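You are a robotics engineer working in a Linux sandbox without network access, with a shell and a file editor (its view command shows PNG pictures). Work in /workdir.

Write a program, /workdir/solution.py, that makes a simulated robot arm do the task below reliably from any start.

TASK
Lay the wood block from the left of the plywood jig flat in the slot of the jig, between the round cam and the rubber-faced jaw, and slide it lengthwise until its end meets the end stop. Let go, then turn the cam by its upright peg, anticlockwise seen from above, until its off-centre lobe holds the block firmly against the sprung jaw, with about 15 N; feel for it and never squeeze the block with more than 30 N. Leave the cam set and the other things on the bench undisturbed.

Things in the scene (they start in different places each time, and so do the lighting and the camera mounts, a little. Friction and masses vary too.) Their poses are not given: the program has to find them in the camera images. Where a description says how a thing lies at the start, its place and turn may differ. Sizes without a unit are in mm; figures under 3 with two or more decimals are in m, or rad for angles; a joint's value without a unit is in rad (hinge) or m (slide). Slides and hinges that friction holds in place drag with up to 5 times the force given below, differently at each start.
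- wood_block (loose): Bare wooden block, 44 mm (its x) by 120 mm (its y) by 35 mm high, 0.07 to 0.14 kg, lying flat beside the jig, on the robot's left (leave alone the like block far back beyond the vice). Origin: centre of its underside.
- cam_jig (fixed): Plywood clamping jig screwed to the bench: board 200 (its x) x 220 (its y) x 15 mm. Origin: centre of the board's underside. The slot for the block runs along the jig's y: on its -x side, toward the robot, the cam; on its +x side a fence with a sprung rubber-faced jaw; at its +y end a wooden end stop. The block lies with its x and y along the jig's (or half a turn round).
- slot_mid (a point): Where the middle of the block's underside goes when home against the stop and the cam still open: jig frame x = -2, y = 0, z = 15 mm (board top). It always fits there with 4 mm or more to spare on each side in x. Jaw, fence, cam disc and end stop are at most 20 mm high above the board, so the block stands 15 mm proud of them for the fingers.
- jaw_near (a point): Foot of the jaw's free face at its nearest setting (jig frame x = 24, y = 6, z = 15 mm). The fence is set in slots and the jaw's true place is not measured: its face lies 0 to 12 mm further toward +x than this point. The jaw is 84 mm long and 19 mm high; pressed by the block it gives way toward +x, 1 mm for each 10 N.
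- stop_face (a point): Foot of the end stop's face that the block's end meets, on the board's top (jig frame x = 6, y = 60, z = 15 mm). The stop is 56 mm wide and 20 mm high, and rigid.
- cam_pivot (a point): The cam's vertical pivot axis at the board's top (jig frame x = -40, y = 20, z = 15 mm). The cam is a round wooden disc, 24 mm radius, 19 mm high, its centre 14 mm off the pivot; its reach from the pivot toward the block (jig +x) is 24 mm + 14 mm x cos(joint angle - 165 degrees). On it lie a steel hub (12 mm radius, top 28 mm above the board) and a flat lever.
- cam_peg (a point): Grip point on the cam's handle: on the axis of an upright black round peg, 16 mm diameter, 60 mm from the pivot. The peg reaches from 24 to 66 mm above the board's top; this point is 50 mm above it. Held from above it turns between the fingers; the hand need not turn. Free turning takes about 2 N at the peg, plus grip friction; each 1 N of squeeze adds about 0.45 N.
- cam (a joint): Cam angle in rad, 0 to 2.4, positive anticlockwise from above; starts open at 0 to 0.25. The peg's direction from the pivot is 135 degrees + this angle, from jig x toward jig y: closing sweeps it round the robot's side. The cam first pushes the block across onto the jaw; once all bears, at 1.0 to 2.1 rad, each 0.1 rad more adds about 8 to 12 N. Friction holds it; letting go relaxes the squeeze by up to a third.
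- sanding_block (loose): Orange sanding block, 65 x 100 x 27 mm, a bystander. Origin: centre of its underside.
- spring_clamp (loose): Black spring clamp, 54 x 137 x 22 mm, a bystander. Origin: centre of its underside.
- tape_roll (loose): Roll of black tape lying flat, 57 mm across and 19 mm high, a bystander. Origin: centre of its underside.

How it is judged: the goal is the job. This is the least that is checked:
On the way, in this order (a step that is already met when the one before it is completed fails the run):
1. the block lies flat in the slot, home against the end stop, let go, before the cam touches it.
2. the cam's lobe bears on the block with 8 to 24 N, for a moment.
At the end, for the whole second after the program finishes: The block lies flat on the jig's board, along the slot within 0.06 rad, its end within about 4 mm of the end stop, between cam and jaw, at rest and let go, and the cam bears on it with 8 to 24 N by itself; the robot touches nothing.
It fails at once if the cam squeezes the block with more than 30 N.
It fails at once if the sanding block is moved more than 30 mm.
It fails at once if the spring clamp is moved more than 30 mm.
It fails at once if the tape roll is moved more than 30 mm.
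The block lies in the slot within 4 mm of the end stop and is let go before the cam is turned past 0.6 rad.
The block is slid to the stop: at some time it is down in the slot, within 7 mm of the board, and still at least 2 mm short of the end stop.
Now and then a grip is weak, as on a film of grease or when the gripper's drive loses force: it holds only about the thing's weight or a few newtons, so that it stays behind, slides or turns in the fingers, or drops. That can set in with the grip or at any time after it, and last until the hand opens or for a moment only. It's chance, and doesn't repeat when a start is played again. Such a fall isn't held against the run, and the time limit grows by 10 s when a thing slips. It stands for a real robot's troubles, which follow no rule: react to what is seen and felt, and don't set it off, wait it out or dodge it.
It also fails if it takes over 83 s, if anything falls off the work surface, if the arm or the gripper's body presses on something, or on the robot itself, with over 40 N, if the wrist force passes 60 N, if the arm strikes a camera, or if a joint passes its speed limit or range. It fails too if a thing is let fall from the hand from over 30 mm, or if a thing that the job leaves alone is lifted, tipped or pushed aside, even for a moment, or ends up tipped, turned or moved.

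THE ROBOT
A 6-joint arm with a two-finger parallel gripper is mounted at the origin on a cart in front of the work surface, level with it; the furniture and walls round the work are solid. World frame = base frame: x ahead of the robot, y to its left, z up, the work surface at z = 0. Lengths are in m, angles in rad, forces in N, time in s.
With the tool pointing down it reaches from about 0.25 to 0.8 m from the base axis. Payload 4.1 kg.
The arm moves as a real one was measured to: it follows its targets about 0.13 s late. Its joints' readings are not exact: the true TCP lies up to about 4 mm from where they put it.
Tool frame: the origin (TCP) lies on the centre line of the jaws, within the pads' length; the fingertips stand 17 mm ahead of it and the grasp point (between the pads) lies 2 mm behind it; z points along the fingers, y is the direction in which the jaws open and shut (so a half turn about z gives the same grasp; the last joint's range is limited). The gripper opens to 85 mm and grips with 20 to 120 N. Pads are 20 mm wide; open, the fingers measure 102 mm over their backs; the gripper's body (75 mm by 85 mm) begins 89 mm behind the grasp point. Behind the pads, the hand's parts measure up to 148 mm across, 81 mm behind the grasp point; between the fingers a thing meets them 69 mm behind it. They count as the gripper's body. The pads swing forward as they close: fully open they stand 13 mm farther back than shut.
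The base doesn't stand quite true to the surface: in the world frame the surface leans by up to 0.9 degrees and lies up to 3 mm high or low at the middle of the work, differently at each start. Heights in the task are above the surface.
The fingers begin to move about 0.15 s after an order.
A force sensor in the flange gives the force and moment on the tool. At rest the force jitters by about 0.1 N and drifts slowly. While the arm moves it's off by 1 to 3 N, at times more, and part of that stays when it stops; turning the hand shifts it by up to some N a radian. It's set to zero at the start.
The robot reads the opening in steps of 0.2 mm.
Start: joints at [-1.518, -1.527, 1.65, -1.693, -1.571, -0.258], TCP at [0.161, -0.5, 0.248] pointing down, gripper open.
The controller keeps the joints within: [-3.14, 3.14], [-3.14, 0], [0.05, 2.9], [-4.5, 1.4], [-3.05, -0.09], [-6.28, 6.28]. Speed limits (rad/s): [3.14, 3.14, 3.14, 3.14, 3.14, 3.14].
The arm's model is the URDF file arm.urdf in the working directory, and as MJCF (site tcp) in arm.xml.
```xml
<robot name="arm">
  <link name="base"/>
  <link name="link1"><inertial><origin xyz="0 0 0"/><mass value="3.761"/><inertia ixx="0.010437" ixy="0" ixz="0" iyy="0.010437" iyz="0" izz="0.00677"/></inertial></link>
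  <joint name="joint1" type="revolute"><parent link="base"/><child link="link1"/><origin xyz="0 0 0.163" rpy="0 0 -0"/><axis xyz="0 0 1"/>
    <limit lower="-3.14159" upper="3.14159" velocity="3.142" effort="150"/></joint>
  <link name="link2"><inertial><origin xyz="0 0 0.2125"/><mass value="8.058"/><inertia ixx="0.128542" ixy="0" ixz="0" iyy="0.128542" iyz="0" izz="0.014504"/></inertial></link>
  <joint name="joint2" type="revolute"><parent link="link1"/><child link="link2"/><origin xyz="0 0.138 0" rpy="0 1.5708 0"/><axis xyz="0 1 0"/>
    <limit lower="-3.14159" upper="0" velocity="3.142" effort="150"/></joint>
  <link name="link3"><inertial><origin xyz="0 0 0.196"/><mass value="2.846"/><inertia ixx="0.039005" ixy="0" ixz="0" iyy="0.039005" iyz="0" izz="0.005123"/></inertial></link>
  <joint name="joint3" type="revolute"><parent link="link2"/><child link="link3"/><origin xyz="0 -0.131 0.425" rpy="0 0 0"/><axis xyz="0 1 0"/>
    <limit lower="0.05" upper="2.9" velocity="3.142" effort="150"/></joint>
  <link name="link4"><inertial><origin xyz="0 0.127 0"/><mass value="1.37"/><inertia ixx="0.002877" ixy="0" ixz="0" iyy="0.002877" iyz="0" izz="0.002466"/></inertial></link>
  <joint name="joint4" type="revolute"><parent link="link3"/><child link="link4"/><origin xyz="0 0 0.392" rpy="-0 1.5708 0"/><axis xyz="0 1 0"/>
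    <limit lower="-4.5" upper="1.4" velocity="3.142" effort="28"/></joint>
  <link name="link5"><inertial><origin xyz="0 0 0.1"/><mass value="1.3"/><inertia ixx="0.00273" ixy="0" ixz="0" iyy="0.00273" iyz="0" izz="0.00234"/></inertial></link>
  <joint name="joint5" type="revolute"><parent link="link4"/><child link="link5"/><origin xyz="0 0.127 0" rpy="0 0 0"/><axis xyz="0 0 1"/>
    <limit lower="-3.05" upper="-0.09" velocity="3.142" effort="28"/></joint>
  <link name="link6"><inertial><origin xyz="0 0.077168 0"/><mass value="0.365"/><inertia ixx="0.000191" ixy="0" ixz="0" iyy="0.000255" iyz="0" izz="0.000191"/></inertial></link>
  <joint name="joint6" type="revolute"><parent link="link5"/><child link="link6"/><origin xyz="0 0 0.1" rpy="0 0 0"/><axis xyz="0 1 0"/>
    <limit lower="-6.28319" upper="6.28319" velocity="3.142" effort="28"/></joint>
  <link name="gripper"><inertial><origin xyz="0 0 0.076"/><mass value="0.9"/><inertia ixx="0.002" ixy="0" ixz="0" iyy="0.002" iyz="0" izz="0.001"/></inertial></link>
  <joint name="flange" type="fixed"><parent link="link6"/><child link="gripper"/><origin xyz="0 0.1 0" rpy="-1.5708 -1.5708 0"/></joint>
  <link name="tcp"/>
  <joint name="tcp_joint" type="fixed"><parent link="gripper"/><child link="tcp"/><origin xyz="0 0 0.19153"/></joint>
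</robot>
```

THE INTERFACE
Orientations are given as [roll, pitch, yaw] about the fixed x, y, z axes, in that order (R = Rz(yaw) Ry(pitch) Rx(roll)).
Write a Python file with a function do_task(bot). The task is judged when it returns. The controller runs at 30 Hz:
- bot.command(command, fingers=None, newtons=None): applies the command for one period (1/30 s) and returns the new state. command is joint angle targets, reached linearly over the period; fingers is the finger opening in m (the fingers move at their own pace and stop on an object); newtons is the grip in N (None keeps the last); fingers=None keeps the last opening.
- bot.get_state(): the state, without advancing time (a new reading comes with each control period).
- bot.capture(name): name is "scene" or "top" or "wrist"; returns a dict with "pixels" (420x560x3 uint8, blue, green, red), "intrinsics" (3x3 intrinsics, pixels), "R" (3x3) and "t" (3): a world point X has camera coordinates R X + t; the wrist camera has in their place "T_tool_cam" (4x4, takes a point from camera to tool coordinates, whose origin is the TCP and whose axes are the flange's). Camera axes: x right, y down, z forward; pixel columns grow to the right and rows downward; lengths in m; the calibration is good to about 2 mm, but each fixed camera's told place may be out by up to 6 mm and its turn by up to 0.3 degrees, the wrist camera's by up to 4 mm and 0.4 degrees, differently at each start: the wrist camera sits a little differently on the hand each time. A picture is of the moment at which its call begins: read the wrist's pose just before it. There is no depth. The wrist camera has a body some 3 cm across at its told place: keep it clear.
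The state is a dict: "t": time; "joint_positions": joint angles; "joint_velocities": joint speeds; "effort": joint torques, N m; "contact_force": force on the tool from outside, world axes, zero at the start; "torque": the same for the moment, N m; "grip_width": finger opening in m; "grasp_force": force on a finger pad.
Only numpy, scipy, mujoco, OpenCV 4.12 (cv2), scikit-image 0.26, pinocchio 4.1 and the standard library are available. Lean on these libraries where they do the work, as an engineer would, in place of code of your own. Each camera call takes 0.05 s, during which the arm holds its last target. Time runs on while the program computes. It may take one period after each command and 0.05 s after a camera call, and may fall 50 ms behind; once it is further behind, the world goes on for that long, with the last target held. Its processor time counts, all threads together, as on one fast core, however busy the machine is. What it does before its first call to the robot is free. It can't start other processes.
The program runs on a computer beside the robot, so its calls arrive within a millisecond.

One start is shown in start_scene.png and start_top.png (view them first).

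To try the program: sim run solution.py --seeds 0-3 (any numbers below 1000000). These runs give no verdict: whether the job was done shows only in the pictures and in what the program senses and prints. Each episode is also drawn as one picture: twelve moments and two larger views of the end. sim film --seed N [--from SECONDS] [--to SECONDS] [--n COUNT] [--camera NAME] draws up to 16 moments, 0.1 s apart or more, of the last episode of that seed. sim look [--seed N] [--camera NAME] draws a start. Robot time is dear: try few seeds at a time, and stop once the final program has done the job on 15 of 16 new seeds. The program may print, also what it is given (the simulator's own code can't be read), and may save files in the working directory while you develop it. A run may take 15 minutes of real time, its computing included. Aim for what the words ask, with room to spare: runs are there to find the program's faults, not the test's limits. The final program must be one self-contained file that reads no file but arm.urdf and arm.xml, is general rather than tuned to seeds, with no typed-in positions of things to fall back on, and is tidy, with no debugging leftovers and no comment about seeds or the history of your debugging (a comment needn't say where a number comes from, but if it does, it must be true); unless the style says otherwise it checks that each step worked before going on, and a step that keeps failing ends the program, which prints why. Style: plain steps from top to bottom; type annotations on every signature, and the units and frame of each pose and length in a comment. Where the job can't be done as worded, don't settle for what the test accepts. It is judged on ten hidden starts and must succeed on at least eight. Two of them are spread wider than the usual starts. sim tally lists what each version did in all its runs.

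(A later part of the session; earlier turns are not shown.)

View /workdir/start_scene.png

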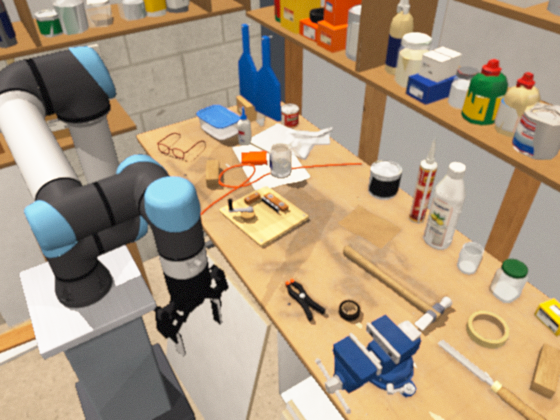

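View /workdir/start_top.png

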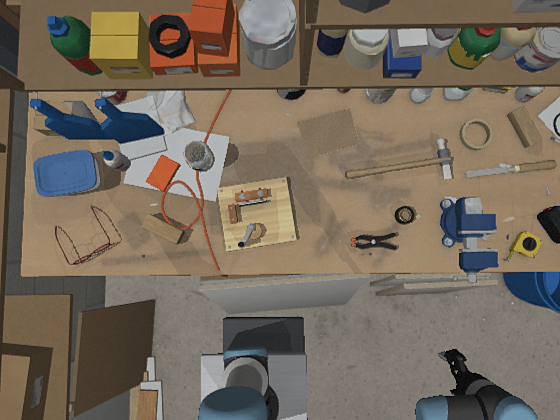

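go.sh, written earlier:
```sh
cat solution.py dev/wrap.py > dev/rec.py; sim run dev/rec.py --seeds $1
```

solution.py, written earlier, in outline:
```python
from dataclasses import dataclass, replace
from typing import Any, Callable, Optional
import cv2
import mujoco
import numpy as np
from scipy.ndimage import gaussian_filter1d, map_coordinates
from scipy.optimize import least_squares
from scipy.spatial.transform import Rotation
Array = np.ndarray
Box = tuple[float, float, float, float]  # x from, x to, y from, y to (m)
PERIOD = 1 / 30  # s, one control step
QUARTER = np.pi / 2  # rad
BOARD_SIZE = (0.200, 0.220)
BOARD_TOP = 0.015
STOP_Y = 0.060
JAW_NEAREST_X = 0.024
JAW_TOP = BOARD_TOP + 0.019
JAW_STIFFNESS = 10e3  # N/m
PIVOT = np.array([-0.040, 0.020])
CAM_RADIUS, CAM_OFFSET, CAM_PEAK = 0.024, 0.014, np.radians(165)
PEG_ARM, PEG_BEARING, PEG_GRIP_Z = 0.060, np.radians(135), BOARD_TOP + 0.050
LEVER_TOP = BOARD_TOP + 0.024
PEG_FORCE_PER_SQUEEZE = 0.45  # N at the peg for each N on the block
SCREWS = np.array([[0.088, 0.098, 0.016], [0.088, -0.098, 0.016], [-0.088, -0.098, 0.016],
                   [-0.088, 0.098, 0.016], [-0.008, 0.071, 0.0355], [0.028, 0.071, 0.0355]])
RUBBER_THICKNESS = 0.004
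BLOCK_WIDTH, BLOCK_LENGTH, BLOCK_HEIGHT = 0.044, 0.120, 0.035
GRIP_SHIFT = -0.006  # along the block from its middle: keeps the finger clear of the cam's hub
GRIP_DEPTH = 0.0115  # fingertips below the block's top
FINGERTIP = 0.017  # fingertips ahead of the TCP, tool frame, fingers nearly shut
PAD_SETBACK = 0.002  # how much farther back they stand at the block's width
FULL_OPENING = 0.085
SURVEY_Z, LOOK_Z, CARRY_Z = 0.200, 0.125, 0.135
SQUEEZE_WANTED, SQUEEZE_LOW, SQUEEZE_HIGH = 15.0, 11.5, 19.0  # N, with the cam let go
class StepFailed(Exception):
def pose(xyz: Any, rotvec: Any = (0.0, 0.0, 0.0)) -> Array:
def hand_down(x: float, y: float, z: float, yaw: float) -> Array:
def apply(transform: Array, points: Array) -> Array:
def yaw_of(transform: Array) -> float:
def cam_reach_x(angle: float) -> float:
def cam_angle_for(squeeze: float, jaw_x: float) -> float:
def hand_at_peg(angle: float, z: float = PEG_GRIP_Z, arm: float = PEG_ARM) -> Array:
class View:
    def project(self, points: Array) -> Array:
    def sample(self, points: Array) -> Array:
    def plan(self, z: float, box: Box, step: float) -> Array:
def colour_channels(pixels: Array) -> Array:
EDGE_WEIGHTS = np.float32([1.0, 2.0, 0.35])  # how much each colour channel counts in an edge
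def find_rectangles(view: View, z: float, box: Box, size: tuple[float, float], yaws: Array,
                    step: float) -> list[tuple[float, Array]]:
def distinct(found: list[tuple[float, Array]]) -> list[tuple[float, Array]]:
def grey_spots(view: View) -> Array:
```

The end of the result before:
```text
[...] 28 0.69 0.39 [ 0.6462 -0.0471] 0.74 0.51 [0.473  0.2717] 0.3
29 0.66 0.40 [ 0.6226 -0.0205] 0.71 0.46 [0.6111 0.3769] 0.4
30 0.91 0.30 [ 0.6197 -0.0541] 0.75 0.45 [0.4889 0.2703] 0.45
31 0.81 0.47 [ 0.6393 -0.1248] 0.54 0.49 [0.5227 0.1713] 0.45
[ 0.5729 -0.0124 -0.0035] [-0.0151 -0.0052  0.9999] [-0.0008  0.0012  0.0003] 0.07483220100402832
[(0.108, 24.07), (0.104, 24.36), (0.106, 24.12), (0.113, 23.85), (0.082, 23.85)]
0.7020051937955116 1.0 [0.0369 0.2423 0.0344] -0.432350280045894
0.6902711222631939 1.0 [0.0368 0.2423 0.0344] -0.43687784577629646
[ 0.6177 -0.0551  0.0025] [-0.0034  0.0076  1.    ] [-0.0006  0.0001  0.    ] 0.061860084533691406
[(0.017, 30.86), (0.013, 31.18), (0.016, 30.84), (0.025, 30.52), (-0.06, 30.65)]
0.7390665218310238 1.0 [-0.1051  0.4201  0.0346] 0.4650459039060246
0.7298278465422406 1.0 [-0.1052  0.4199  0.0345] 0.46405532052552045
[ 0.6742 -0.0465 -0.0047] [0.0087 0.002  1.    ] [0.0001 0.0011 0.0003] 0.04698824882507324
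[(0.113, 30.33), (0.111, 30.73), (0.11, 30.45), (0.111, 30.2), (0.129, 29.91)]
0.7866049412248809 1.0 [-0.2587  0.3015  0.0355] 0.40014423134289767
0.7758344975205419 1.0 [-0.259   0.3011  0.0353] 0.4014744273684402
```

```bash
cd /workdir; sh dev/go.sh 3,23
```

```text
seed 3: ran (32.09 s, 0.17 s of it while the program computed)
  peaks (forces smoothed over 0.04 s; joint_speed as a share of its limit): {'wrist_N': 19.81, 'joint_speed': 0.66}
  printed:
    DBG jig 5.9083 0.10608953028917366 0.024099752101418563
    DBG block 0.7 1.0 [0.0369 0.2419 0.0346] -0.4315877390441896 0.0066376059154039
    DBG touch -0.0007270287914026285
    DBG width 0.04092
    DBG seat 0.00012862891487084444
    DBG stop 4.4357723873319e-05
    DBG laid True 19.225 0.11568226605653817 0.024042399469017987
    DBG peg 0.014508 22.7417
    DBG knee 1.0224040252217041 1.1687086175419157
    DBG done 1.1821438242495075 15.542250324040614
    data/b_59287.pk
seed 23: ran (16.37 s, 0.2 s of it while the program computed)
  peaks (forces smoothed over 0.04 s; joint_speed as a share of its limit): {'wrist_N': 11.13, 'joint_speed': 0.65}
  printed:
    DBG jig 5.85 0.016120137572288973 0.030746221891045578
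    DBG block 0.75 1.0 [-0.1052  0.4196  0.0343] 0.46470486986987286 0.007183257378627482
    DBG touch -0.0021194733869747753
    DBG width 0.040734
    DBG laid False 15.0167 0.02824022501707124 0.030800201201508757
    data/b_70953.pk
seed 3 drawn, picture: /workdir/pics/film_6_3.png
seed 23 drawn, picture: /workdir/pics/film_6_23.png
2 run
```

```bash
cd /workdir; cat > dev/ld.py <<'E'
import sys;sys.path.insert(0,'.')
from solution import *
import pickle,glob,time
np.set_printoptions(precision=2,suppress=True,linewidth=170)
class B:
    def get_state(s):return {'joint_positions':np.zeros(6)}
A=Arm(B())
def load(n): return pickle.load(open(f'data/b_{n}.pk','rb'))
def view(o,i):
    s=o['shots'][i];return View(colour_channels(s['pixels']),s['intrinsics'],np.linalg.inv(o['frame'])@A.forward(s['q'])@s['T_tool_cam']@o['mount'])
def trace(o,t0,t1,k=2):
    F=o['frame']
    for s in [s for s in o['log'] if t0<s['t']<t1][::k]:
        T=np.linalg.inv(F)@A.forward(s['joint_positions']);C=np.linalg.inv(F)@A.forward(s['cmd'])
        print('%.2f'%s['t'],T[:3,3]*1e3,C[:3,3]*1e3,s['contact_force']@F[:3,:3],'%.1f %.1f'%(s['grip_width']*1e3,s['grasp_force']))
def camtrace(o,t0,t1,k=3):
    F=o['frame'];z=None
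    for s in [s for s in o['log'] if t0<s['t']<t1][::k]:
        T=np.linalg.inv(F)@A.forward(s['joint_positions']);d=T[:2,3]-PIVOT;b=np.arctan2(d[1],d[0])%(2*np.pi)
        w=np.r_[s['contact_force']@F[:3,:3],s['torque']@F[:3,:3]];z=w if z is None else z;w=w-z
        r=d/np.hypot(*d);ft=-(w[:2]@[-r[1],r[0]])
        print('%.2f ang %.3f  ft %.2f fr %.2f fz %.2f  mz/r %.2f  tot %.2f  w %.1f g %.1f'%(s['t'],b-PEG_BEARING,ft,w[:2]@r,w[2],-w[5]/.06,ft-w[5]/.06,s['grip_width']*1e3,s['grasp_force']))
def sheet(o,idx=None):
    c=[s['pixels'] for s in o['shots']][4:] if idx is None else [o['shots'][i]['pixels'] for i in idx]
    while len(c)%3:c.append(c[0]*0)
    cv2.imwrite('m.png',np.vstack([np.hstack(c[i:i+3]) for i in range(0,len(c),3)]))
E
python3 -c "
exec(open('dev/ld.py').read())
o=load(59287);trace(o,8.5,18.2,3);camtrace(o,21.8,30);sheet(o);trace(load(70953),11,13.5)"
```

View /workdir/m.png

View /workdir/pics/film_6_3.png

```text
8.53 [ 34.58 236.46  71.97] [ 34.39 236.43  61.91] [-2.84 -1.58  0.25] 24.0 0.0
8.62 [ 34.33 236.42  63.87] [ 34.4  236.43  59.23] [-3.09 -1.31 -0.59] 24.0 0.0
8.72 [ 34.28 236.41  59.99] [ 34.4  236.43  58.23] [-3.03 -1.32 -0.2 ] 24.0 0.0
8.82 [ 34.36 236.42  58.47] [ 34.4  236.43  57.23] [-3.54 -1.29 -0.09] 24.0 0.0
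8.93 [ 34.39 236.43  57.4 ] [ 34.4  236.43  56.23] [-3.22 -1.56 -0.02] 24.0 0.0
9.03 [ 34.4  236.42  56.39] [ 34.4  236.43  55.23] [-3.01 -1.34 -0.04] 24.0 0.0
9.12 [ 34.4  236.43  55.39] [ 34.4  236.43  54.23] [-3.09 -1.56  0.02] 24.0 0.0
9.22 [ 34.4  236.42  54.39] [ 34.4  236.43  53.23] [-3.16 -1.35  0.01] 24.0 0.0
9.32 [ 34.4  236.43  53.38] [ 34.4  236.43  52.23] [-3.54 -1.49  0.17] 24.0 0.0
9.43 [ 34.4  236.42  52.38] [ 34.4  236.43  51.23] [-3.56 -1.43  0.18] 24.0 0.0
9.53 [ 34.4  236.43  51.38] [ 34.4  236.43  50.23] [-3.3  -1.73  0.24] 24.0 0.0
9.62 [ 34.5  236.41  50.79] [ 34.4  236.43  50.84] [-9.37 -2.6  14.26] 24.0 7.2
9.72 [ 34.41 236.42  50.96] [ 34.4  236.43  51.62] [-3.8  -1.42  0.67] 24.0 0.3
9.82 [ 34.39 236.42  51.56] [ 34.4  236.43  52.74] [-3.21 -1.47 -0.18] 24.0 0.0
9.93 [ 34.42 236.43  52.47] [ 34.4  236.43  52.84] [-3.09 -1.53 -0.08] 24.0 0.0
10.03 [ 34.44 236.43  52.79] [ 34.4  236.43  52.84] [-3.2  -1.53 -0.09] 25.5 0.0
10.12 [ 34.41 236.43  52.83] [ 34.4  236.43  52.84] [-3.1  -1.43 -0.09] 40.0 0.0
10.22 [ 34.4  236.43  52.84] [ 34.4  236.43  52.84] [-3.03 -1.28  0.11] 54.9 0.0
10.32 [ 34.4  236.43  52.84] [ 34.4  236.43  52.84] [-3.42 -1.28 -0.24] 58.0 0.0
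10.43 [ 34.4  236.43  52.84] [ 34.4  236.43  52.25] [-3.25 -1.61 -0.08] 58.0 0.0
10.53 [ 34.54 236.45  51.65] [ 34.39 236.43  45.09] [-3.36 -1.27  0.58] 58.0 0.0
10.62 [ 34.5  236.45  45.82] [ 34.4  236.43  37.93] [-3.18 -1.86 -0.62] 58.0 0.0
10.72 [ 34.31 236.41  39.72] [ 34.4  236.43  37.34] [-2.77 -1.58 -1.19] 58.0 0.0
10.82 [ 34.29 236.41  37.71] [ 34.4  236.43  37.34] [-3.3  -1.5   0.06] 56.5 0.0
10.93 [ 34.41 236.43  37.52] [ 34.4  236.43  37.34] [-13.1   -3.84  21.71] 42.6 35.7
11.03 [ 34.6  236.44  38.07] [ 34.4  236.43  37.34] [-7.83 -2.41 10.97] 40.9 61.2
11.12 [ 34.57 236.44  38.11] [ 34.4  236.43  39.99] [-5.86 -1.83  6.65] 40.9 60.8
11.22 [ 34.09 236.38  40.62] [ 34.4  236.43  53.1 ] [-3.46 -1.33 -2.64] 40.7 60.9
11.32 [ 34.05 236.35  52.06] [ 34.4  236.43  74.18] [-3.48 -1.4  -3.46] 40.7 60.9
11.43 [ 34.29 236.38  71.42] [ 34.4  236.43  98.16] [-3.07 -1.46 -2.55] 40.7 60.9
11.53 [ 34.55 236.44  94.26] [ 34.4  236.43 119.24] [-3.42 -1.24 -1.49] 40.7 60.9
11.62 [ 34.72 236.46 115.13] [ 34.4  236.43 132.35] [-3.   -1.16 -1.32] 40.7 60.9
11.72 [ 34.76 236.47 129.  ] [ 34.3  235.78 135.  ] [-3.14 -1.2  -0.47] 40.7 60.9
11.82 [ 34.35 234.99 133.88] [ 32.9  226.24 135.  ] [-2.97 -0.31 -1.66] 40.7 60.9
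11.93 [ 32.87 226.22 134.69] [ 29.95 206.1  135.  ] [-2.49  0.57 -1.09] 40.7 60.9
12.03 [ 30.22 207.68 134.84] [ 25.71 177.21 135.  ] [-2.73 -0.3  -1.79] 40.7 60.9
12.12 [ 26.39 180.38 134.89] [ 20.58 142.22 135.  ] [-2.72 -0.03 -0.98] 40.7 60.9
12.22 [ 21.64 146.7  134.93] [ 15.02 104.35 135.  ] [-3.61 -1.04 -0.58] 40.7 60.9
12.32 [ 16.34 109.76 134.95] [  9.55  67.05 135.  ] [-2.6  -1.19 -0.88] 40.7 60.9
12.43 [ 10.96  72.94 134.95] [  4.67  33.76 135.  ] [-2.84 -1.98 -2.02] 40.7 60.9
12.53 [  5.97  39.58 134.93] [  0.82   7.53 135.  ] [-3.18 -3.01 -0.72] 40.7 60.9
12.62 [  1.9   12.75 134.94] [ -1.64  -9.23 135.  ] [-3.22 -3.48 -1.38] 40.7 60.9
12.72 [ -0.92  -5.12 134.9 ] [ -2.48 -15.   135.  ] [-2.69 -2.5  -1.27] 40.7 60.9
12.82 [ -2.18 -12.87 134.88] [ -2.48 -15.   135.  ] [-3.05 -2.54 -1.46] 40.7 60.9
12.93 [ -2.48 -14.63 134.89] [ -2.48 -15.   135.  ] [-2.85 -1.93 -1.85] 40.7 60.9
13.03 [ -2.54 -14.92 134.89] [ -2.48 -15.   135.  ] [-2.62 -1.75 -1.69] 40.7 60.9
13.12 [ -2.52 -14.98 134.74] [ -2.48 -15.   132.91] [-3.14 -1.92 -1.28] 40.7 60.9
13.22 [ -2.44 -15.01 132.7 ] [ -2.49 -15.   126.88] [-3.11 -2.01 -0.61] 40.7 60.9
13.32 [ -2.42 -14.98 127.23] [ -2.48 -15.   117.57] [-3.13 -2.   -0.21] 40.7 60.9
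13.43 [ -2.41 -15.01 118.47] [ -2.48 -15.   106.04] [-3.41 -2.45 -0.05] 40.7 60.9
13.53 [ -2.41 -15.02 107.49] [ -2.48 -15.    93.58] [-2.79 -2.49 -1.57] 40.7 60.9
13.62 [ -2.45 -15.01  95.35] [ -2.48 -15.    81.59] [-2.87 -2.77 -1.29] 40.7 60.9
13.72 [ -2.51 -15.    83.47] [ -2.48 -15.    71.41] [-3.37 -2.3  -1.65] 40.7 60.9
13.82 [ -2.58 -14.97  73.19] [ -2.49 -15.    64.19] [-2.6  -2.93 -1.13] 40.7 60.9
13.93 [ -2.64 -14.95  65.71] [ -2.48 -15.    60.73] [-2.79 -2.   -1.56] 40.7 60.9
14.03 [ -2.68 -14.94  61.69] [ -2.48 -15.    60.5 ] [-3.34 -2.1  -1.33] 40.7 60.9
14.12 [ -2.62 -14.96  60.6 ] [ -2.48 -15.    60.5 ] [-3.02 -1.91 -1.17] 40.7 60.9
14.22 [ -2.57 -14.97  60.43] [ -2.48 -15.    60.5 ] [-2.86 -2.1  -0.99] 40.7 60.9
14.32 [ -2.55 -14.98  60.38] [ -2.48 -15.    59.97] [-3.09 -1.99 -1.02] 40.7 60.9
14.43 [ -2.54 -14.98  59.92] [ -2.48 -15.    59.17] [-2.74 -2.08 -0.98] 40.7 60.9
14.53 [ -2.55 -14.97  59.18] [ -2.48 -15.    58.37] [-2.87 -1.82 -1.25] 40.7 60.9
14.62 [ -2.55 -14.97  58.39] [ -2.48 -15.    57.57] [-3.19 -2.14 -1.09] 40.7 60.9
14.72 [ -2.55 -14.97  57.6 ] [ -2.48 -15.    56.77] [-3.41 -1.96 -1.02] 40.7 60.9
14.82 [ -2.55 -14.97  56.8 ] [ -2.48 -15.    55.97] [-3.14 -2.02 -0.96] 40.7 60.9
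14.93 [ -2.55 -14.97  55.99] [ -2.48 -15.    55.17] [-3.26 -2.27 -1.06] 40.7 60.9
15.03 [ -2.56 -14.98  55.19] [ -2.48 -15.    54.37] [-3.39 -2.28 -1.27] 40.7 60.9
15.12 [ -2.55 -14.98  54.4 ] [ -2.48 -15.    53.57] [-3.06 -2.57 -1.04] 40.7 60.9
15.22 [ -2.53 -14.99  53.63] [ -2.48 -15.    52.77] [-5.82 -1.36  6.19] 40.7 61.5
15.32 [ -2.51 -14.99  53.65] [ -2.48 -15.    53.76] [-6.1  -1.51  4.82] 40.7 61.4
15.43 [ -2.54 -14.98  53.74] [ -2.48 -15.    54.2 ] [-2.88 -2.06 -0.87] 40.7 60.9
15.53 [ -2.55 -14.98  54.03] [ -2.48 -15.    54.33] [-2.84 -2.27 -1.07] 40.7 60.9
15.62 [ -2.54 -14.98  54.19] [ -2.48 -15.    54.33] [-2.77 -2.29 -0.93] 40.7 60.9
15.72 [ -2.55 -14.98  54.23] [ -2.48 -15.    54.33] [-2.96 -2.33 -1.21] 40.7 60.9
15.82 [ -2.56 -14.97  54.24] [ -2.48 -14.77  54.33] [-2.7  -2.49 -1.01] 40.7 60.9
15.93 [ -2.55 -14.72  54.23] [ -2.48 -14.07  54.33] [-2.78 -2.4  -1.1 ] 40.7 60.9
16.02 [ -2.55 -14.13  54.23] [ -2.48 -13.37  54.33] [-3.17 -2.63 -1.34] 40.7 60.9
16.12 [ -2.55 -13.45  54.23] [ -2.48 -12.67  54.33] [-2.84 -2.65 -1.34] 40.7 60.9
16.23 [ -2.55 -12.75  54.24] [ -2.48 -11.97  54.33] [-2.98 -2.57 -1.17] 40.7 60.9
16.32 [ -2.56 -12.05  54.23] [ -2.48 -11.27  54.33] [-3.17 -2.5  -1.2 ] 40.7 60.9
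16.43 [ -2.56 -11.35  54.23] [ -2.48 -10.57  54.33] [-3.29 -2.77 -1.37] 40.7 60.9
16.52 [ -2.55 -10.65  54.23] [-2.48 -9.87 54.33] [-3.06 -2.67 -1.37] 40.7 60.9
16.62 [-2.56 -9.95 54.23] [-2.48 -9.17 54.33] [-3.08 -2.59 -1.31] 40.7 60.9
16.73 [-2.55 -9.25 54.24] [-2.48 -8.47 54.33] [-3.09 -2.73 -1.31] 40.7 60.9
16.82 [-2.55 -8.55 54.23] [-2.48 -7.77 54.33] [-3.11 -2.72 -1.69] 40.7 60.9
16.93 [-2.55 -7.85 54.23] [-2.48 -7.07 54.33] [-3.19 -2.2  -1.46] 40.7 60.9
17.02 [-2.56 -7.15 54.23] [-2.48 -6.37 54.33] [-2.81 -2.6  -1.44] 40.7 60.9
17.12 [-2.55 -6.45 54.24] [-2.48 -5.67 54.33] [-2.86 -2.79 -1.33] 40.7 60.9
17.23 [-2.54 -6.01 54.29] [-2.48 -4.97 54.33] [-3.3  -5.96 -0.64] 40.7 60.9
17.32 [-2.54 -5.96 54.39] [-2.48 -5.96 54.33] [-3.48 -7.55 -0.52] 40.7 61.0
17.43 [-2.55 -6.14 54.32] [-2.48 -5.96 54.33] [-3.38 -4.73 -0.91] 40.7 61.0
17.52 [-2.55 -6.16 54.29] [-2.48 -5.96 54.33] [-2.99 -4.12 -1.3 ] 40.7 61.0
17.62 [-2.55 -6.16 54.28] [-2.48 -5.96 54.33] [-3.19 -4.28 -1.17] 40.7 60.9
17.73 [-2.52 -6.   54.28] [-2.48 -5.96 54.33] [-2.69 -2.34 -0.08] 49.7 0.0
17.82 [-2.48 -5.96 54.33] [-2.48 -5.96 54.33] [-2.86 -2.16 -0.52] 50.0 0.0
17.93 [-2.48 -5.96 54.33] [-2.48 -5.96 55.01] [-2.58 -2.09 -0.15] 50.0 0.0
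18.02 [-2.65 -5.91 55.79] [-2.48 -5.96 64.68] [-2.88 -2.61 -1.27] 50.0 0.0
18.12 [-2.75 -5.89 64.32] [-2.48 -5.96 82.77] [-3.19 -2.65 -1.72] 50.0 0.0
21.81 ang 0.115  ft -0.00 fr 0.00 fz 0.00  mz/r -0.00  tot -0.00  w 36.1 g 0.0
21.91 ang 0.116  ft 0.24 fr 0.37 fz -1.00  mz/r 0.10  tot 0.33  w 36.1 g 0.0
22.01 ang 0.117  ft 0.15 fr 0.30 fz -1.07  mz/r -0.05  tot 0.10  w 36.1 g 0.0
22.11 ang 0.117  ft -0.23 fr -0.17 fz -0.95  mz/r 0.08  tot -0.15  w 36.1 g 0.0
22.21 ang 0.116  ft -0.21 fr 0.05 fz -0.56  mz/r 0.09  tot -0.13  w 36.1 g 0.0
22.31 ang 0.116  ft 0.07 fr 0.37 fz -0.38  mz/r 0.03  tot 0.10  w 36.1 g 0.0
22.41 ang 0.116  ft -0.14 fr 0.27 fz -0.28  mz/r 0.05  tot -0.09  w 36.1 g 0.0
22.51 ang 0.116  ft -0.08 fr 0.42 fz -0.38  mz/r 0.08  tot -0.00  w 30.1 g 0.0
22.61 ang 0.109  ft 6.88 fr 3.71 fz 4.19  mz/r -0.51  tot 6.37  w 15.3 g 9.1
22.71 ang 0.107  ft 3.85 fr 2.63 fz 2.78  mz/r -0.37  tot 3.48  w 14.5 g 22.4
22.81 ang 0.108  ft 4.09 fr 2.31 fz 2.42  mz/r -0.22  tot 3.87  w 14.5 g 22.4
22.91 ang 0.112  ft 6.01 fr 1.60 fz 1.35  mz/r 0.28  tot 6.29  w 14.5 g 22.3
23.01 ang 0.129  ft 5.96 fr 1.20 fz 1.48  mz/r 0.47  tot 6.43  w 14.5 g 22.4
23.11 ang 0.162  ft 6.14 fr 2.46 fz 1.69  mz/r 0.39  tot 6.54  w 14.5 g 22.4
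23.21 ang 0.209  ft 6.55 fr 2.04 fz 2.52  mz/r 0.32  tot 6.87  w 14.5 g 22.4
23.31 ang 0.266  ft 6.76 fr 1.79 fz 2.63  mz/r 0.18  tot 6.94  w 14.5 g 22.4
23.41 ang 0.325  ft 6.62 fr 2.34 fz 2.68  mz/r -0.10  tot 6.52  w 14.5 g 22.4
23.51 ang 0.385  ft 6.61 fr 2.84 fz 3.12  mz/r -0.09  tot 6.52  w 14.5 g 22.5
23.61 ang 0.445  ft 6.87 fr 2.28 fz 3.68  mz/r -0.23  tot 6.64  w 14.5 g 22.5
23.71 ang 0.505  ft 6.69 fr 2.76 fz 4.17  mz/r -0.20  tot 6.49  w 14.5 g 22.6
23.81 ang 0.560  ft 7.20 fr 2.67 fz 4.31  mz/r -0.25  tot 6.96  w 14.5 g 22.6
23.91 ang 0.606  ft 7.36 fr 2.28 fz 4.57  mz/r -0.45  tot 6.91  w 14.5 g 22.6
24.01 ang 0.642  ft 7.10 fr 2.04 fz 4.65  mz/r -0.29  tot 6.81  w 14.5 g 22.6
24.11 ang 0.669  ft 7.20 fr 2.13 fz 4.53  mz/r -0.32  tot 6.89  w 14.5 g 22.6
24.21 ang 0.690  ft 7.14 fr 2.02 fz 4.69  mz/r -0.39  tot 6.76  w 14.5 g 22.6
24.31 ang 0.707  ft 7.04 fr 2.19 fz 4.41  mz/r -0.37  tot 6.67  w 14.5 g 22.6
24.41 ang 0.720  ft 7.32 fr 1.99 fz 4.81  mz/r -0.38  tot 6.94  w 14.5 g 22.6
24.51 ang 0.732  ft 6.90 fr 1.95 fz 5.07  mz/r -0.21  tot 6.69  w 14.5 g 22.6
24.61 ang 0.744  ft 7.21 fr 1.90 fz 4.94  mz/r -0.24  tot 6.97  w 14.5 g 22.6
24.71 ang 0.757  ft 6.76 fr 1.84 fz 5.01  mz/r -0.28  tot 6.48  w 14.5 g 22.6
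24.81 ang 0.769  ft 7.08 fr 2.03 fz 4.71  mz/r -0.26  tot 6.83  w 14.5 g 22.6
24.91 ang 0.781  ft 7.17 fr 1.88 fz 4.86  mz/r -0.41  tot 6.76  w 14.5 g 22.6
25.01 ang 0.793  ft 7.46 fr 1.93 fz 5.33  mz/r -0.42  tot 7.05  w 14.5 g 22.6
25.11 ang 0.805  ft 7.62 fr 1.78 fz 5.12  mz/r -0.42  tot 7.20  w 14.5 g 22.7
25.21 ang 0.817  ft 7.16 fr 1.98 fz 5.28  mz/r -0.35  tot 6.81  w 14.5 g 22.7
25.31 ang 0.829  ft 7.04 fr 1.96 fz 5.27  mz/r -0.44  tot 6.60  w 14.5 g 22.7
25.41 ang 0.841  ft 7.54 fr 1.85 fz 5.26  mz/r -0.51  tot 7.03  w 14.5 g 22.7
25.51 ang 0.853  ft 7.11 fr 1.98 fz 5.46  mz/r -0.39  tot 6.72  w 14.5 g 22.7
25.61 ang 0.865  ft 7.25 fr 1.95 fz 5.22  mz/r -0.39  tot 6.85  w 14.5 g 22.7
25.71 ang 0.877  ft 7.02 fr 2.00 fz 5.46  mz/r -0.40  tot 6.62  w 14.5 g 22.7
25.81 ang 0.889  ft 7.57 fr 1.49 fz 5.50  mz/r -0.53  tot 7.04  w 14.5 g 22.7
25.91 ang 0.901  ft 7.09 fr 1.61 fz 5.70  mz/r -0.49  tot 6.59  w 14.5 g 22.7
26.01 ang 0.913  ft 7.55 fr 1.68 fz 4.87  mz/r -0.53  tot 7.02  w 14.5 g 22.7
26.11 ang 0.925  ft 7.80 fr 1.79 fz 5.37  mz/r -0.49  tot 7.32  w 14.5 g 22.7
26.21 ang 0.937  ft 7.48 fr 1.52 fz 5.44  mz/r -0.57  tot 6.90  w 14.5 g 22.7
26.31 ang 0.949  ft 7.25 fr 1.49 fz 5.31  mz/r -0.55  tot 6.69  w 14.5 g 22.7
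26.41 ang 0.961  ft 7.38 fr 1.42 fz 5.84  mz/r -0.56  tot 6.82  w 14.5 g 22.7
26.51 ang 0.973  ft 7.59 fr 1.54 fz 5.58  mz/r -0.54  tot 7.05  w 14.5 g 22.7
26.61 ang 0.985  ft 7.34 fr 1.57 fz 5.69  mz/r -0.50  tot 6.84  w 14.5 g 22.7
26.71 ang 0.998  ft 7.42 fr 1.31 fz 5.83  mz/r -0.50  tot 6.93  w 14.5 g 22.7
26.81 ang 1.010  ft 7.29 fr 1.28 fz 5.80  mz/r -0.50  tot 6.79  w 14.5 g 22.7
26.91 ang 1.021  ft 7.61 fr 1.50 fz 6.20  mz/r -0.01  tot 7.59  w 14.5 g 22.8
27.01 ang 1.033  ft 8.50 fr 1.76 fz 6.36  mz/r 0.08  tot 8.57  w 14.5 g 22.8
27.11 ang 1.044  ft 8.84 fr 1.97 fz 6.64  mz/r 0.29  tot 9.14  w 14.5 g 22.8
27.21 ang 1.055  ft 9.53 fr 2.34 fz 7.06  mz/r 0.63  tot 10.16  w 14.5 g 22.9
27.31 ang 1.066  ft 10.22 fr 2.85 fz 7.60  mz/r 0.70  tot 10.92  w 14.5 g 22.9
27.41 ang 1.077  ft 10.89 fr 2.94 fz 7.99  mz/r 1.07  tot 11.95  w 14.5 g 23.0
27.51 ang 1.089  ft 11.69 fr 3.01 fz 8.60  mz/r 1.16  tot 12.85  w 14.5 g 23.0
27.61 ang 1.100  ft 11.85 fr 2.78 fz 9.08  mz/r 1.46  tot 13.31  w 14.5 g 23.1
27.71 ang 1.111  ft 12.21 fr 3.50 fz 9.70  mz/r 1.53  tot 13.73  w 14.5 g 23.2
27.81 ang 1.122  ft 13.04 fr 3.99 fz 10.22  mz/r 1.80  tot 14.84  w 14.5 g 23.2
27.91 ang 1.133  ft 13.85 fr 3.90 fz 10.99  mz/r 2.00  tot 15.86  w 14.5 g 23.3
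28.01 ang 1.144  ft 14.44 fr 4.17 fz 11.25  mz/r 2.30  tot 16.74  w 14.5 g 23.3
28.11 ang 1.148  ft 15.14 fr 4.48 fz 11.90  mz/r 2.47  tot 17.61  w 14.5 g 23.4
28.21 ang 1.149  ft 15.27 fr 4.63 fz 12.09  mz/r 2.55  tot 17.83  w 14.5 g 23.4
28.31 ang 1.149  ft 15.58 fr 4.42 fz 11.95  mz/r 2.48  tot 18.06  w 14.5 g 23.4
28.41 ang 1.149  ft 15.65 fr 4.66 fz 11.88  mz/r 2.57  tot 18.22  w 14.5 g 23.4
28.51 ang 1.149  ft 15.62 fr 4.46 fz 12.14  mz/r 2.58  tot 18.20  w 14.5 g 23.4
28.61 ang 1.149  ft 15.45 fr 4.45 fz 11.98  mz/r 2.57  tot 18.02  w 14.5 g 23.4
28.71 ang 1.148  ft 12.75 fr -1.75 fz 3.30  mz/r 0.35  tot 13.10  w 15.8 g 5.0
28.81 ang 1.168  ft 0.62 fr 2.11 fz -0.88  mz/r -0.05  tot 0.57  w 29.4 g 0.0
28.91 ang 1.169  ft 0.76 fr 1.78 fz -0.98  mz/r -0.11  tot 0.65  w 29.9 g 0.0
29.01 ang 1.168  ft 0.73 fr 1.75 fz -1.29  mz/r -0.12  tot 0.61  w 29.9 g 0.0
29.11 ang 1.166  ft 0.40 fr 1.58 fz -2.03  mz/r -0.09  tot 0.30  w 29.9 g 0.0
29.21 ang 1.167  ft 0.31 fr 2.66 fz -2.24  mz/r 0.01  tot 0.32  w 29.9 g 0.0
29.31 ang 1.170  ft 0.42 fr 1.73 fz -0.25  mz/r 0.02  tot 0.43  w 29.9 g 0.0
29.41 ang 1.173  ft 0.03 fr 1.73 fz 0.24  mz/r -0.04  tot -0.01  w 29.9 g 0.0
29.51 ang 1.173  ft 0.20 fr 2.18 fz -0.22  mz/r -0.06  tot 0.14  w 29.9 g 0.0
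29.61 ang 1.179  ft 0.94 fr 2.40 fz -0.97  mz/r 0.05  tot 0.99  w 31.4 g 0.0
29.71 ang 1.234  ft 0.73 fr 2.79 fz -0.80  mz/r 0.10  tot 0.83  w 45.9 g 0.0
29.81 ang 1.383  ft 1.45 fr 3.21 fz -1.34  mz/r 0.04  tot 1.49  w 60.8 g 0.0
29.91 ang 1.717  ft -0.03 fr 2.15 fz -0.08  mz/r 0.04  tot 0.00  w 75.9 g 0.0
11.02 [-102.5   414.28   51.19] [-102.5   414.28   50.61] [-12.58  -5.83   0.06] 58.0 0.0
11.08 [-102.44  414.32   50.83] [-102.51  414.28   46.41] [-12.16  -6.12   0.55] 58.0 0.0
11.15 [-102.34  414.39   48.63] [-102.51  414.28   40.48] [-12.4   -6.01   1.  ] 58.0 0.0
11.22 [-102.42  414.35   44.21] [-102.51  414.28   36.29] [-12.29  -5.54   0.49] 58.0 0.0
11.28 [-102.49  414.29   39.69] [-102.5   414.28   35.7 ] [-12.4   -5.76  -0.04] 58.0 0.0
11.35 [-102.63  414.19   36.97] [-102.5   414.28   35.7 ] [-12.63  -5.94   0.01] 58.0 0.0
11.42 [-102.59  414.22   36.03] [-102.5   414.28   35.7 ] [-12.4   -5.64   0.21] 56.5 0.0
11.48 [-102.54  414.25   35.79] [-102.5   414.28   35.7 ] [-12.39  -5.68   0.27] 47.1 0.0
11.55 [-102.32  414.41   36.48] [-102.5   414.28   35.7 ] [-12.86  -6.62   9.9 ] 40.7 62.2
11.62 [-102.29  414.42   36.44] [-102.5   414.28   35.7 ] [-14.31  -7.16   8.42] 40.7 61.9
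11.68 [-102.3   414.42   36.45] [-102.5   414.28   36.37] [-14.09  -7.33   8.06] 40.7 61.9
11.75 [-102.41  414.36   36.67] [-102.51  414.28   41.68] [-12.34  -5.8   -1.07] 40.7 61.2
11.82 [-102.76  414.13   38.97] [-102.5   414.28   51.72] [-12.06  -5.75  -1.84] 40.7 61.2
11.88 [-102.83  414.1    45.67] [-102.5   414.28   65.4 ] [-12.21  -6.48  -2.05] 40.7 61.2
11.95 [-102.73  414.14   56.46] [-102.5   414.28   81.25] [-12.38  -6.11  -2.21] 40.7 61.2
12.02 [-102.58  414.22   70.32] [-102.5   414.28   97.54] [-12.96  -5.32  -1.51] 40.7 61.2
12.08 [-102.43  414.33   85.78] [-102.5   414.28  112.5 ] [-12.93  -5.78  -0.87] 40.7 61.2
12.15 [-102.31  414.42  101.19] [-102.5   414.28  124.53] [-12.69  -5.9   -0.93] 40.7 61.2
12.22 [-102.24  414.47  114.88] [-102.5   414.28  132.31] [-12.82  -6.44   0.25] 40.7 61.2
12.28 [-102.21  414.49  125.35] [-102.5   414.28  135.  ] [-12.17  -5.74   0.7 ] 40.7 61.2
12.35 [-102.16  414.37  131.53] [-102.01  412.19  135.  ] [-12.33  -5.66   0.05] 40.7 61.2
12.42 [-102.06  413.19  133.95] [-100.51  405.97  135.  ] [-12.03  -5.16  -0.25] 40.7 61.2
12.48 [-101.31  409.24  134.57] [-98.05 395.73 135.  ] [-12.35  -4.05  -0.42] 40.7 61.2
12.55 [-99.55 401.73 134.77] [-94.67 381.67 135.  ] [-12.2   -4.6   -0.63] 40.7 61.2
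12.62 [-96.79 390.44 134.82] [-90.44 364.07 135.  ] [-12.88  -4.83  -0.8 ] 40.7 61.2
12.68 [-93.11 375.49 134.86] [-85.44 343.26 135.  ] [-11.84  -4.99  -0.64] 40.7 61.2
12.75 [-88.57 357.14 134.91] [-79.77 319.67 135.  ] [-13.01  -4.29  -0.21] 40.7 61.2
12.82 [-83.28 335.73 134.95] [-73.54 293.73 135.  ] [-12.88  -4.73  -0.43] 40.7 61.2
12.88 [-77.36 311.65 134.98] [-66.87 265.97 135.  ] [-12.75  -4.06  -0.69] 40.7 61.2
12.95 [-70.94 285.41 135.01] [-59.89 236.91 135.  ] [-12.54  -4.89   0.03] 40.7 61.2
13.02 [-64.13 257.51 135.02] [-52.73 207.13 135.  ] [-13.17  -3.51  -0.18] 40.7 61.2
13.08 [-57.08 228.48 135.03] [-45.54 177.21 135.  ] [-13.22  -3.19  -1.4 ] 42.6 39.2
13.15 [-49.93 198.92 135.05] [-38.45 147.71 135.  ] [-13.16  -4.5   -0.56] 44.5 6.9
13.22 [-42.83 169.35 135.01] [-31.61 119.24 135.  ] [-14.06  -4.93  -0.28] 39.8 67.1
13.28 [-36.34 141.99 134.99] [-31.61 119.24 135.  ] [-11.67  -9.58  -0.06] 39.8 67.1
13.35 [-33.07 127.   134.94] [-31.61 119.24 135.  ] [-12.49  -6.41  -0.06] 39.8 67.1
13.42 [-32.   121.61 134.97] [-31.61 119.24 135.  ] [-12.93  -4.5   -0.23] 45.9 0.0
13.48 [-31.69 119.93 135.  ] [-31.61 119.24 135.  ] [-13.07  -3.87  -0.43] 50.0 0.0
```

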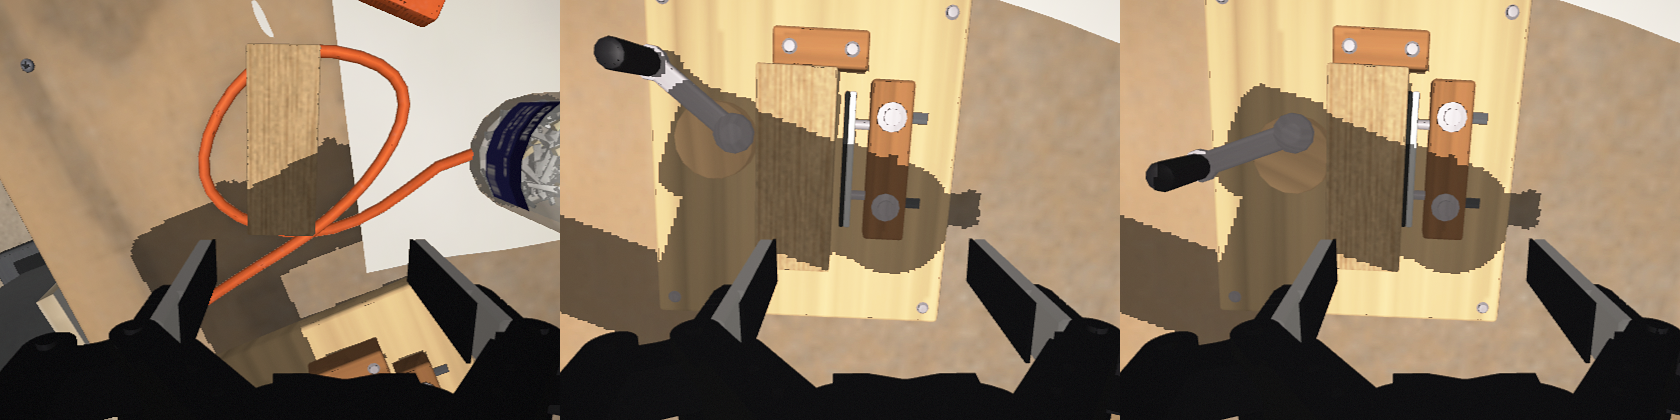

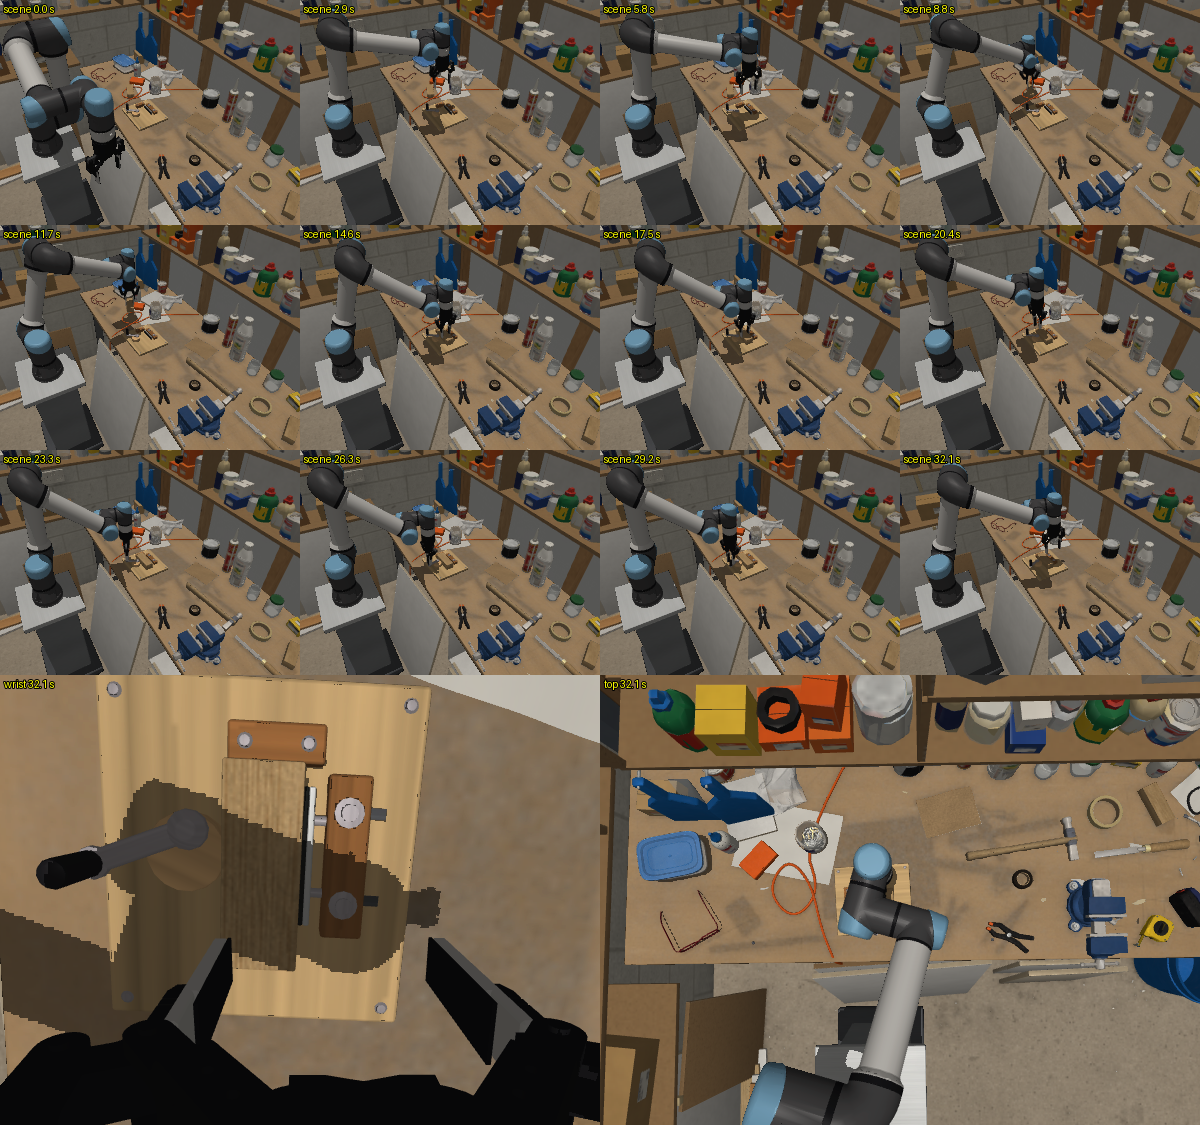

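```bash
cd /workdir; python3 -c "
exec(open('dev/ld.py').read())
import solution as S
o=load(59287);ims=[]
for i in (1,2,3,5,6):
    v=view(o,i);r=[]
    for h in (.034,.037,.039,.042):
        S.LEVER_TOP=h;r.append(round(S.see_cam_angle(v),3))
    print(i,v.camera[:3,3]*1e3,r, see_jaw_x(v))
    if i>4:
        sc,tp=find_rectangles(v,.05,(-.1,.1,-.1,.1),(.044,.12),np.arange(-.3,.3,.03),.002)[0];t,sh=fit_block(v,tp);print(sc,sh,t[:3,3]*1e3,yaw_of(t))
        xs=np.arange(.018,.046,.0005);x,y=np.meshgrid(xs,np.linspace(-.028,.04,100));c=v.sample(np.stack([x,y,x*0+.034],-1));print(np.exp(c[...,2]).mean(0).round());print(c[...,0].mean(0))
        p=v.plan(.081,(-.12,.08,-.08,.08),.0003)
        im=np.exp(p[...,2]).clip(0,255).astype(np.uint8);im=cv2.cvtColor((255*(im/255)**.6).astype(np.uint8),cv2.COLOR_GRAY2BGR)
        a=(.116,1.149)[i-5];q=(hand_at_peg(a)[:2,3]-(-.12,-.08))/.0003;cv2.circle(im,tuple(q.round().astype(int)),27,(0,255,0))
        ims.append(np.hstack([im[::-1],cv2.cvtColor((v.plan(.05,(-.12,.08,-.08,.08),.0003)[...,1]*900+100).clip(0,255).astype(np.uint8)[::-1],cv2.COLOR_GRAY2BGR),cv2.cvtColor((v.plan(.05,(-.12,.08,-.08,.08),.0003)[...,0]*200).clip(0,255).astype(np.uint8)[::-1],cv2.COLOR_GRAY2BGR)]))
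cv2.imwrite('m.png',np.vstack(ims));camtrace(o,28.55,28.95,1)"; sim film --seed 23 --from 12.8 --to 14.4 --n 8 --camera wrist
```

View /workdir/m.png

```text
1 [ 15.09 -35.95 374.91] [0.103, 0.106, 0.107, 0.109] 0.024105598275735975
2 [ 33.97   7.48 374.48] [0.118, 0.109, 0.103, 0.094] 0.024396431690827013
3 [ -9.43  26.35 374.98] [0.116, 0.11, 0.106, 0.1] 0.024099752101418563
5 [ 23.72  36.83 286.39] [0.146, 0.127, 0.116, 0.098] 0.024042399469017987
0.6102752520608923 0.9 [-0.54 -1.04 49.42] -0.027067288026911416
[121. 125. 124. 115. 102.  97. 102. 108. 117. 129. 136. 139. 136. 120.  86.  51.  38.  36.  38.  53.  98. 145. 166. 170. 170. 169. 164. 151. 138. 133. 137. 141. 142.
 144. 145. 146. 146. 146. 146. 145. 146. 146. 145. 135. 111.  83.  73.  76.  82.  87.  90.  91.  91.  90.  94. 101.]
[0.49 0.48 0.47 0.48 0.48 0.48 0.48 0.48 0.48 0.47 0.46 0.45 0.45 0.45 0.4  0.21 0.05 0.02 0.03 0.03 0.03 0.03 0.02 0.02 0.02 0.02 0.03 0.08 0.21 0.34 0.38 0.38 0.38
 0.37 0.37 0.37 0.37 0.37 0.37 0.38 0.38 0.38 0.38 0.4  0.47 0.59 0.71 0.77 0.78 0.79 0.79 0.79 0.79 0.77 0.71 0.64]
6 [ 23.71  36.83 286.39] [1.177, 1.18, 1.182, 1.184] 0.025596624501422048
0.6938327262365392 0.95 [ 4.91 -0.85 48.94] 0.0030366086261818756
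[127. 125. 123. 123. 124. 125. 126. 125. 124. 122. 120. 120. 121. 123. 126. 126. 116.  91.  59.  41.  36.  37.  50.  92. 140. 165. 170. 170. 171. 167. 155. 143. 140.
 143. 145. 145. 145. 145. 145. 145. 145. 146. 144. 134. 110.  83.  73.  77.  83.  87.  90.  91.  91.  90.  94. 102.]
[0.47 0.48 0.49 0.49 0.48 0.47 0.47 0.47 0.49 0.5  0.51 0.52 0.51 0.5  0.48 0.47 0.47 0.45 0.33 0.12 0.03 0.02 0.03 0.03 0.03 0.02 0.02 0.02 0.02 0.03 0.08 0.2  0.32
 0.37 0.37 0.37 0.37 0.37 0.38 0.38 0.38 0.38 0.38 0.41 0.48 0.59 0.71 0.77 0.78 0.79 0.79 0.79 0.79 0.77 0.7  0.64]
28.57 ang 1.149  ft -0.00 fr 0.00 fz 0.00  mz/r -0.00  tot -0.00  w 14.5 g 23.4
28.61 ang 1.149  ft 0.05 fr 0.03 fz 0.02  mz/r 0.02  tot 0.08  w 14.5 g 23.4
28.64 ang 1.149  ft -0.04 fr 0.26 fz 0.13  mz/r -0.00  tot -0.04  w 14.5 g 23.4
28.68 ang 1.149  ft -0.03 fr 0.08 fz -0.00  mz/r 0.05  tot 0.02  w 14.5 g 23.4
28.71 ang 1.148  ft -2.65 fr -6.18 fz -8.65  mz/r -2.20  tot -4.84  w 15.8 g 5.0
28.74 ang 1.159  ft -15.23 fr -2.13 fz -12.96  mz/r -2.56  tot -17.79  w 20.5 g 0.0
28.77 ang 1.166  ft -15.07 fr -2.34 fz -12.79  mz/r -2.56  tot -17.63  w 25.3 g 0.0
28.81 ang 1.168  ft -14.86 fr -2.02 fz -12.84  mz/r -2.59  tot -17.46  w 29.4 g 0.0
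28.84 ang 1.168  ft -14.73 fr -2.34 fz -12.88  mz/r -2.59  tot -17.32  w 29.9 g 0.0
28.88 ang 1.169  ft -14.80 fr -2.22 fz -12.88  mz/r -2.65  tot -17.45  w 29.9 g 0.0
28.91 ang 1.169  ft -14.73 fr -2.33 fz -12.93  mz/r -2.65  tot -17.38  w 29.9 g 0.0
28.94 ang 1.169  ft -14.98 fr -2.41 fz -13.15  mz/r -2.70  tot -17.68  w 29.9 g 0.0
picture: /workdir/pics/part_0_23.png
```

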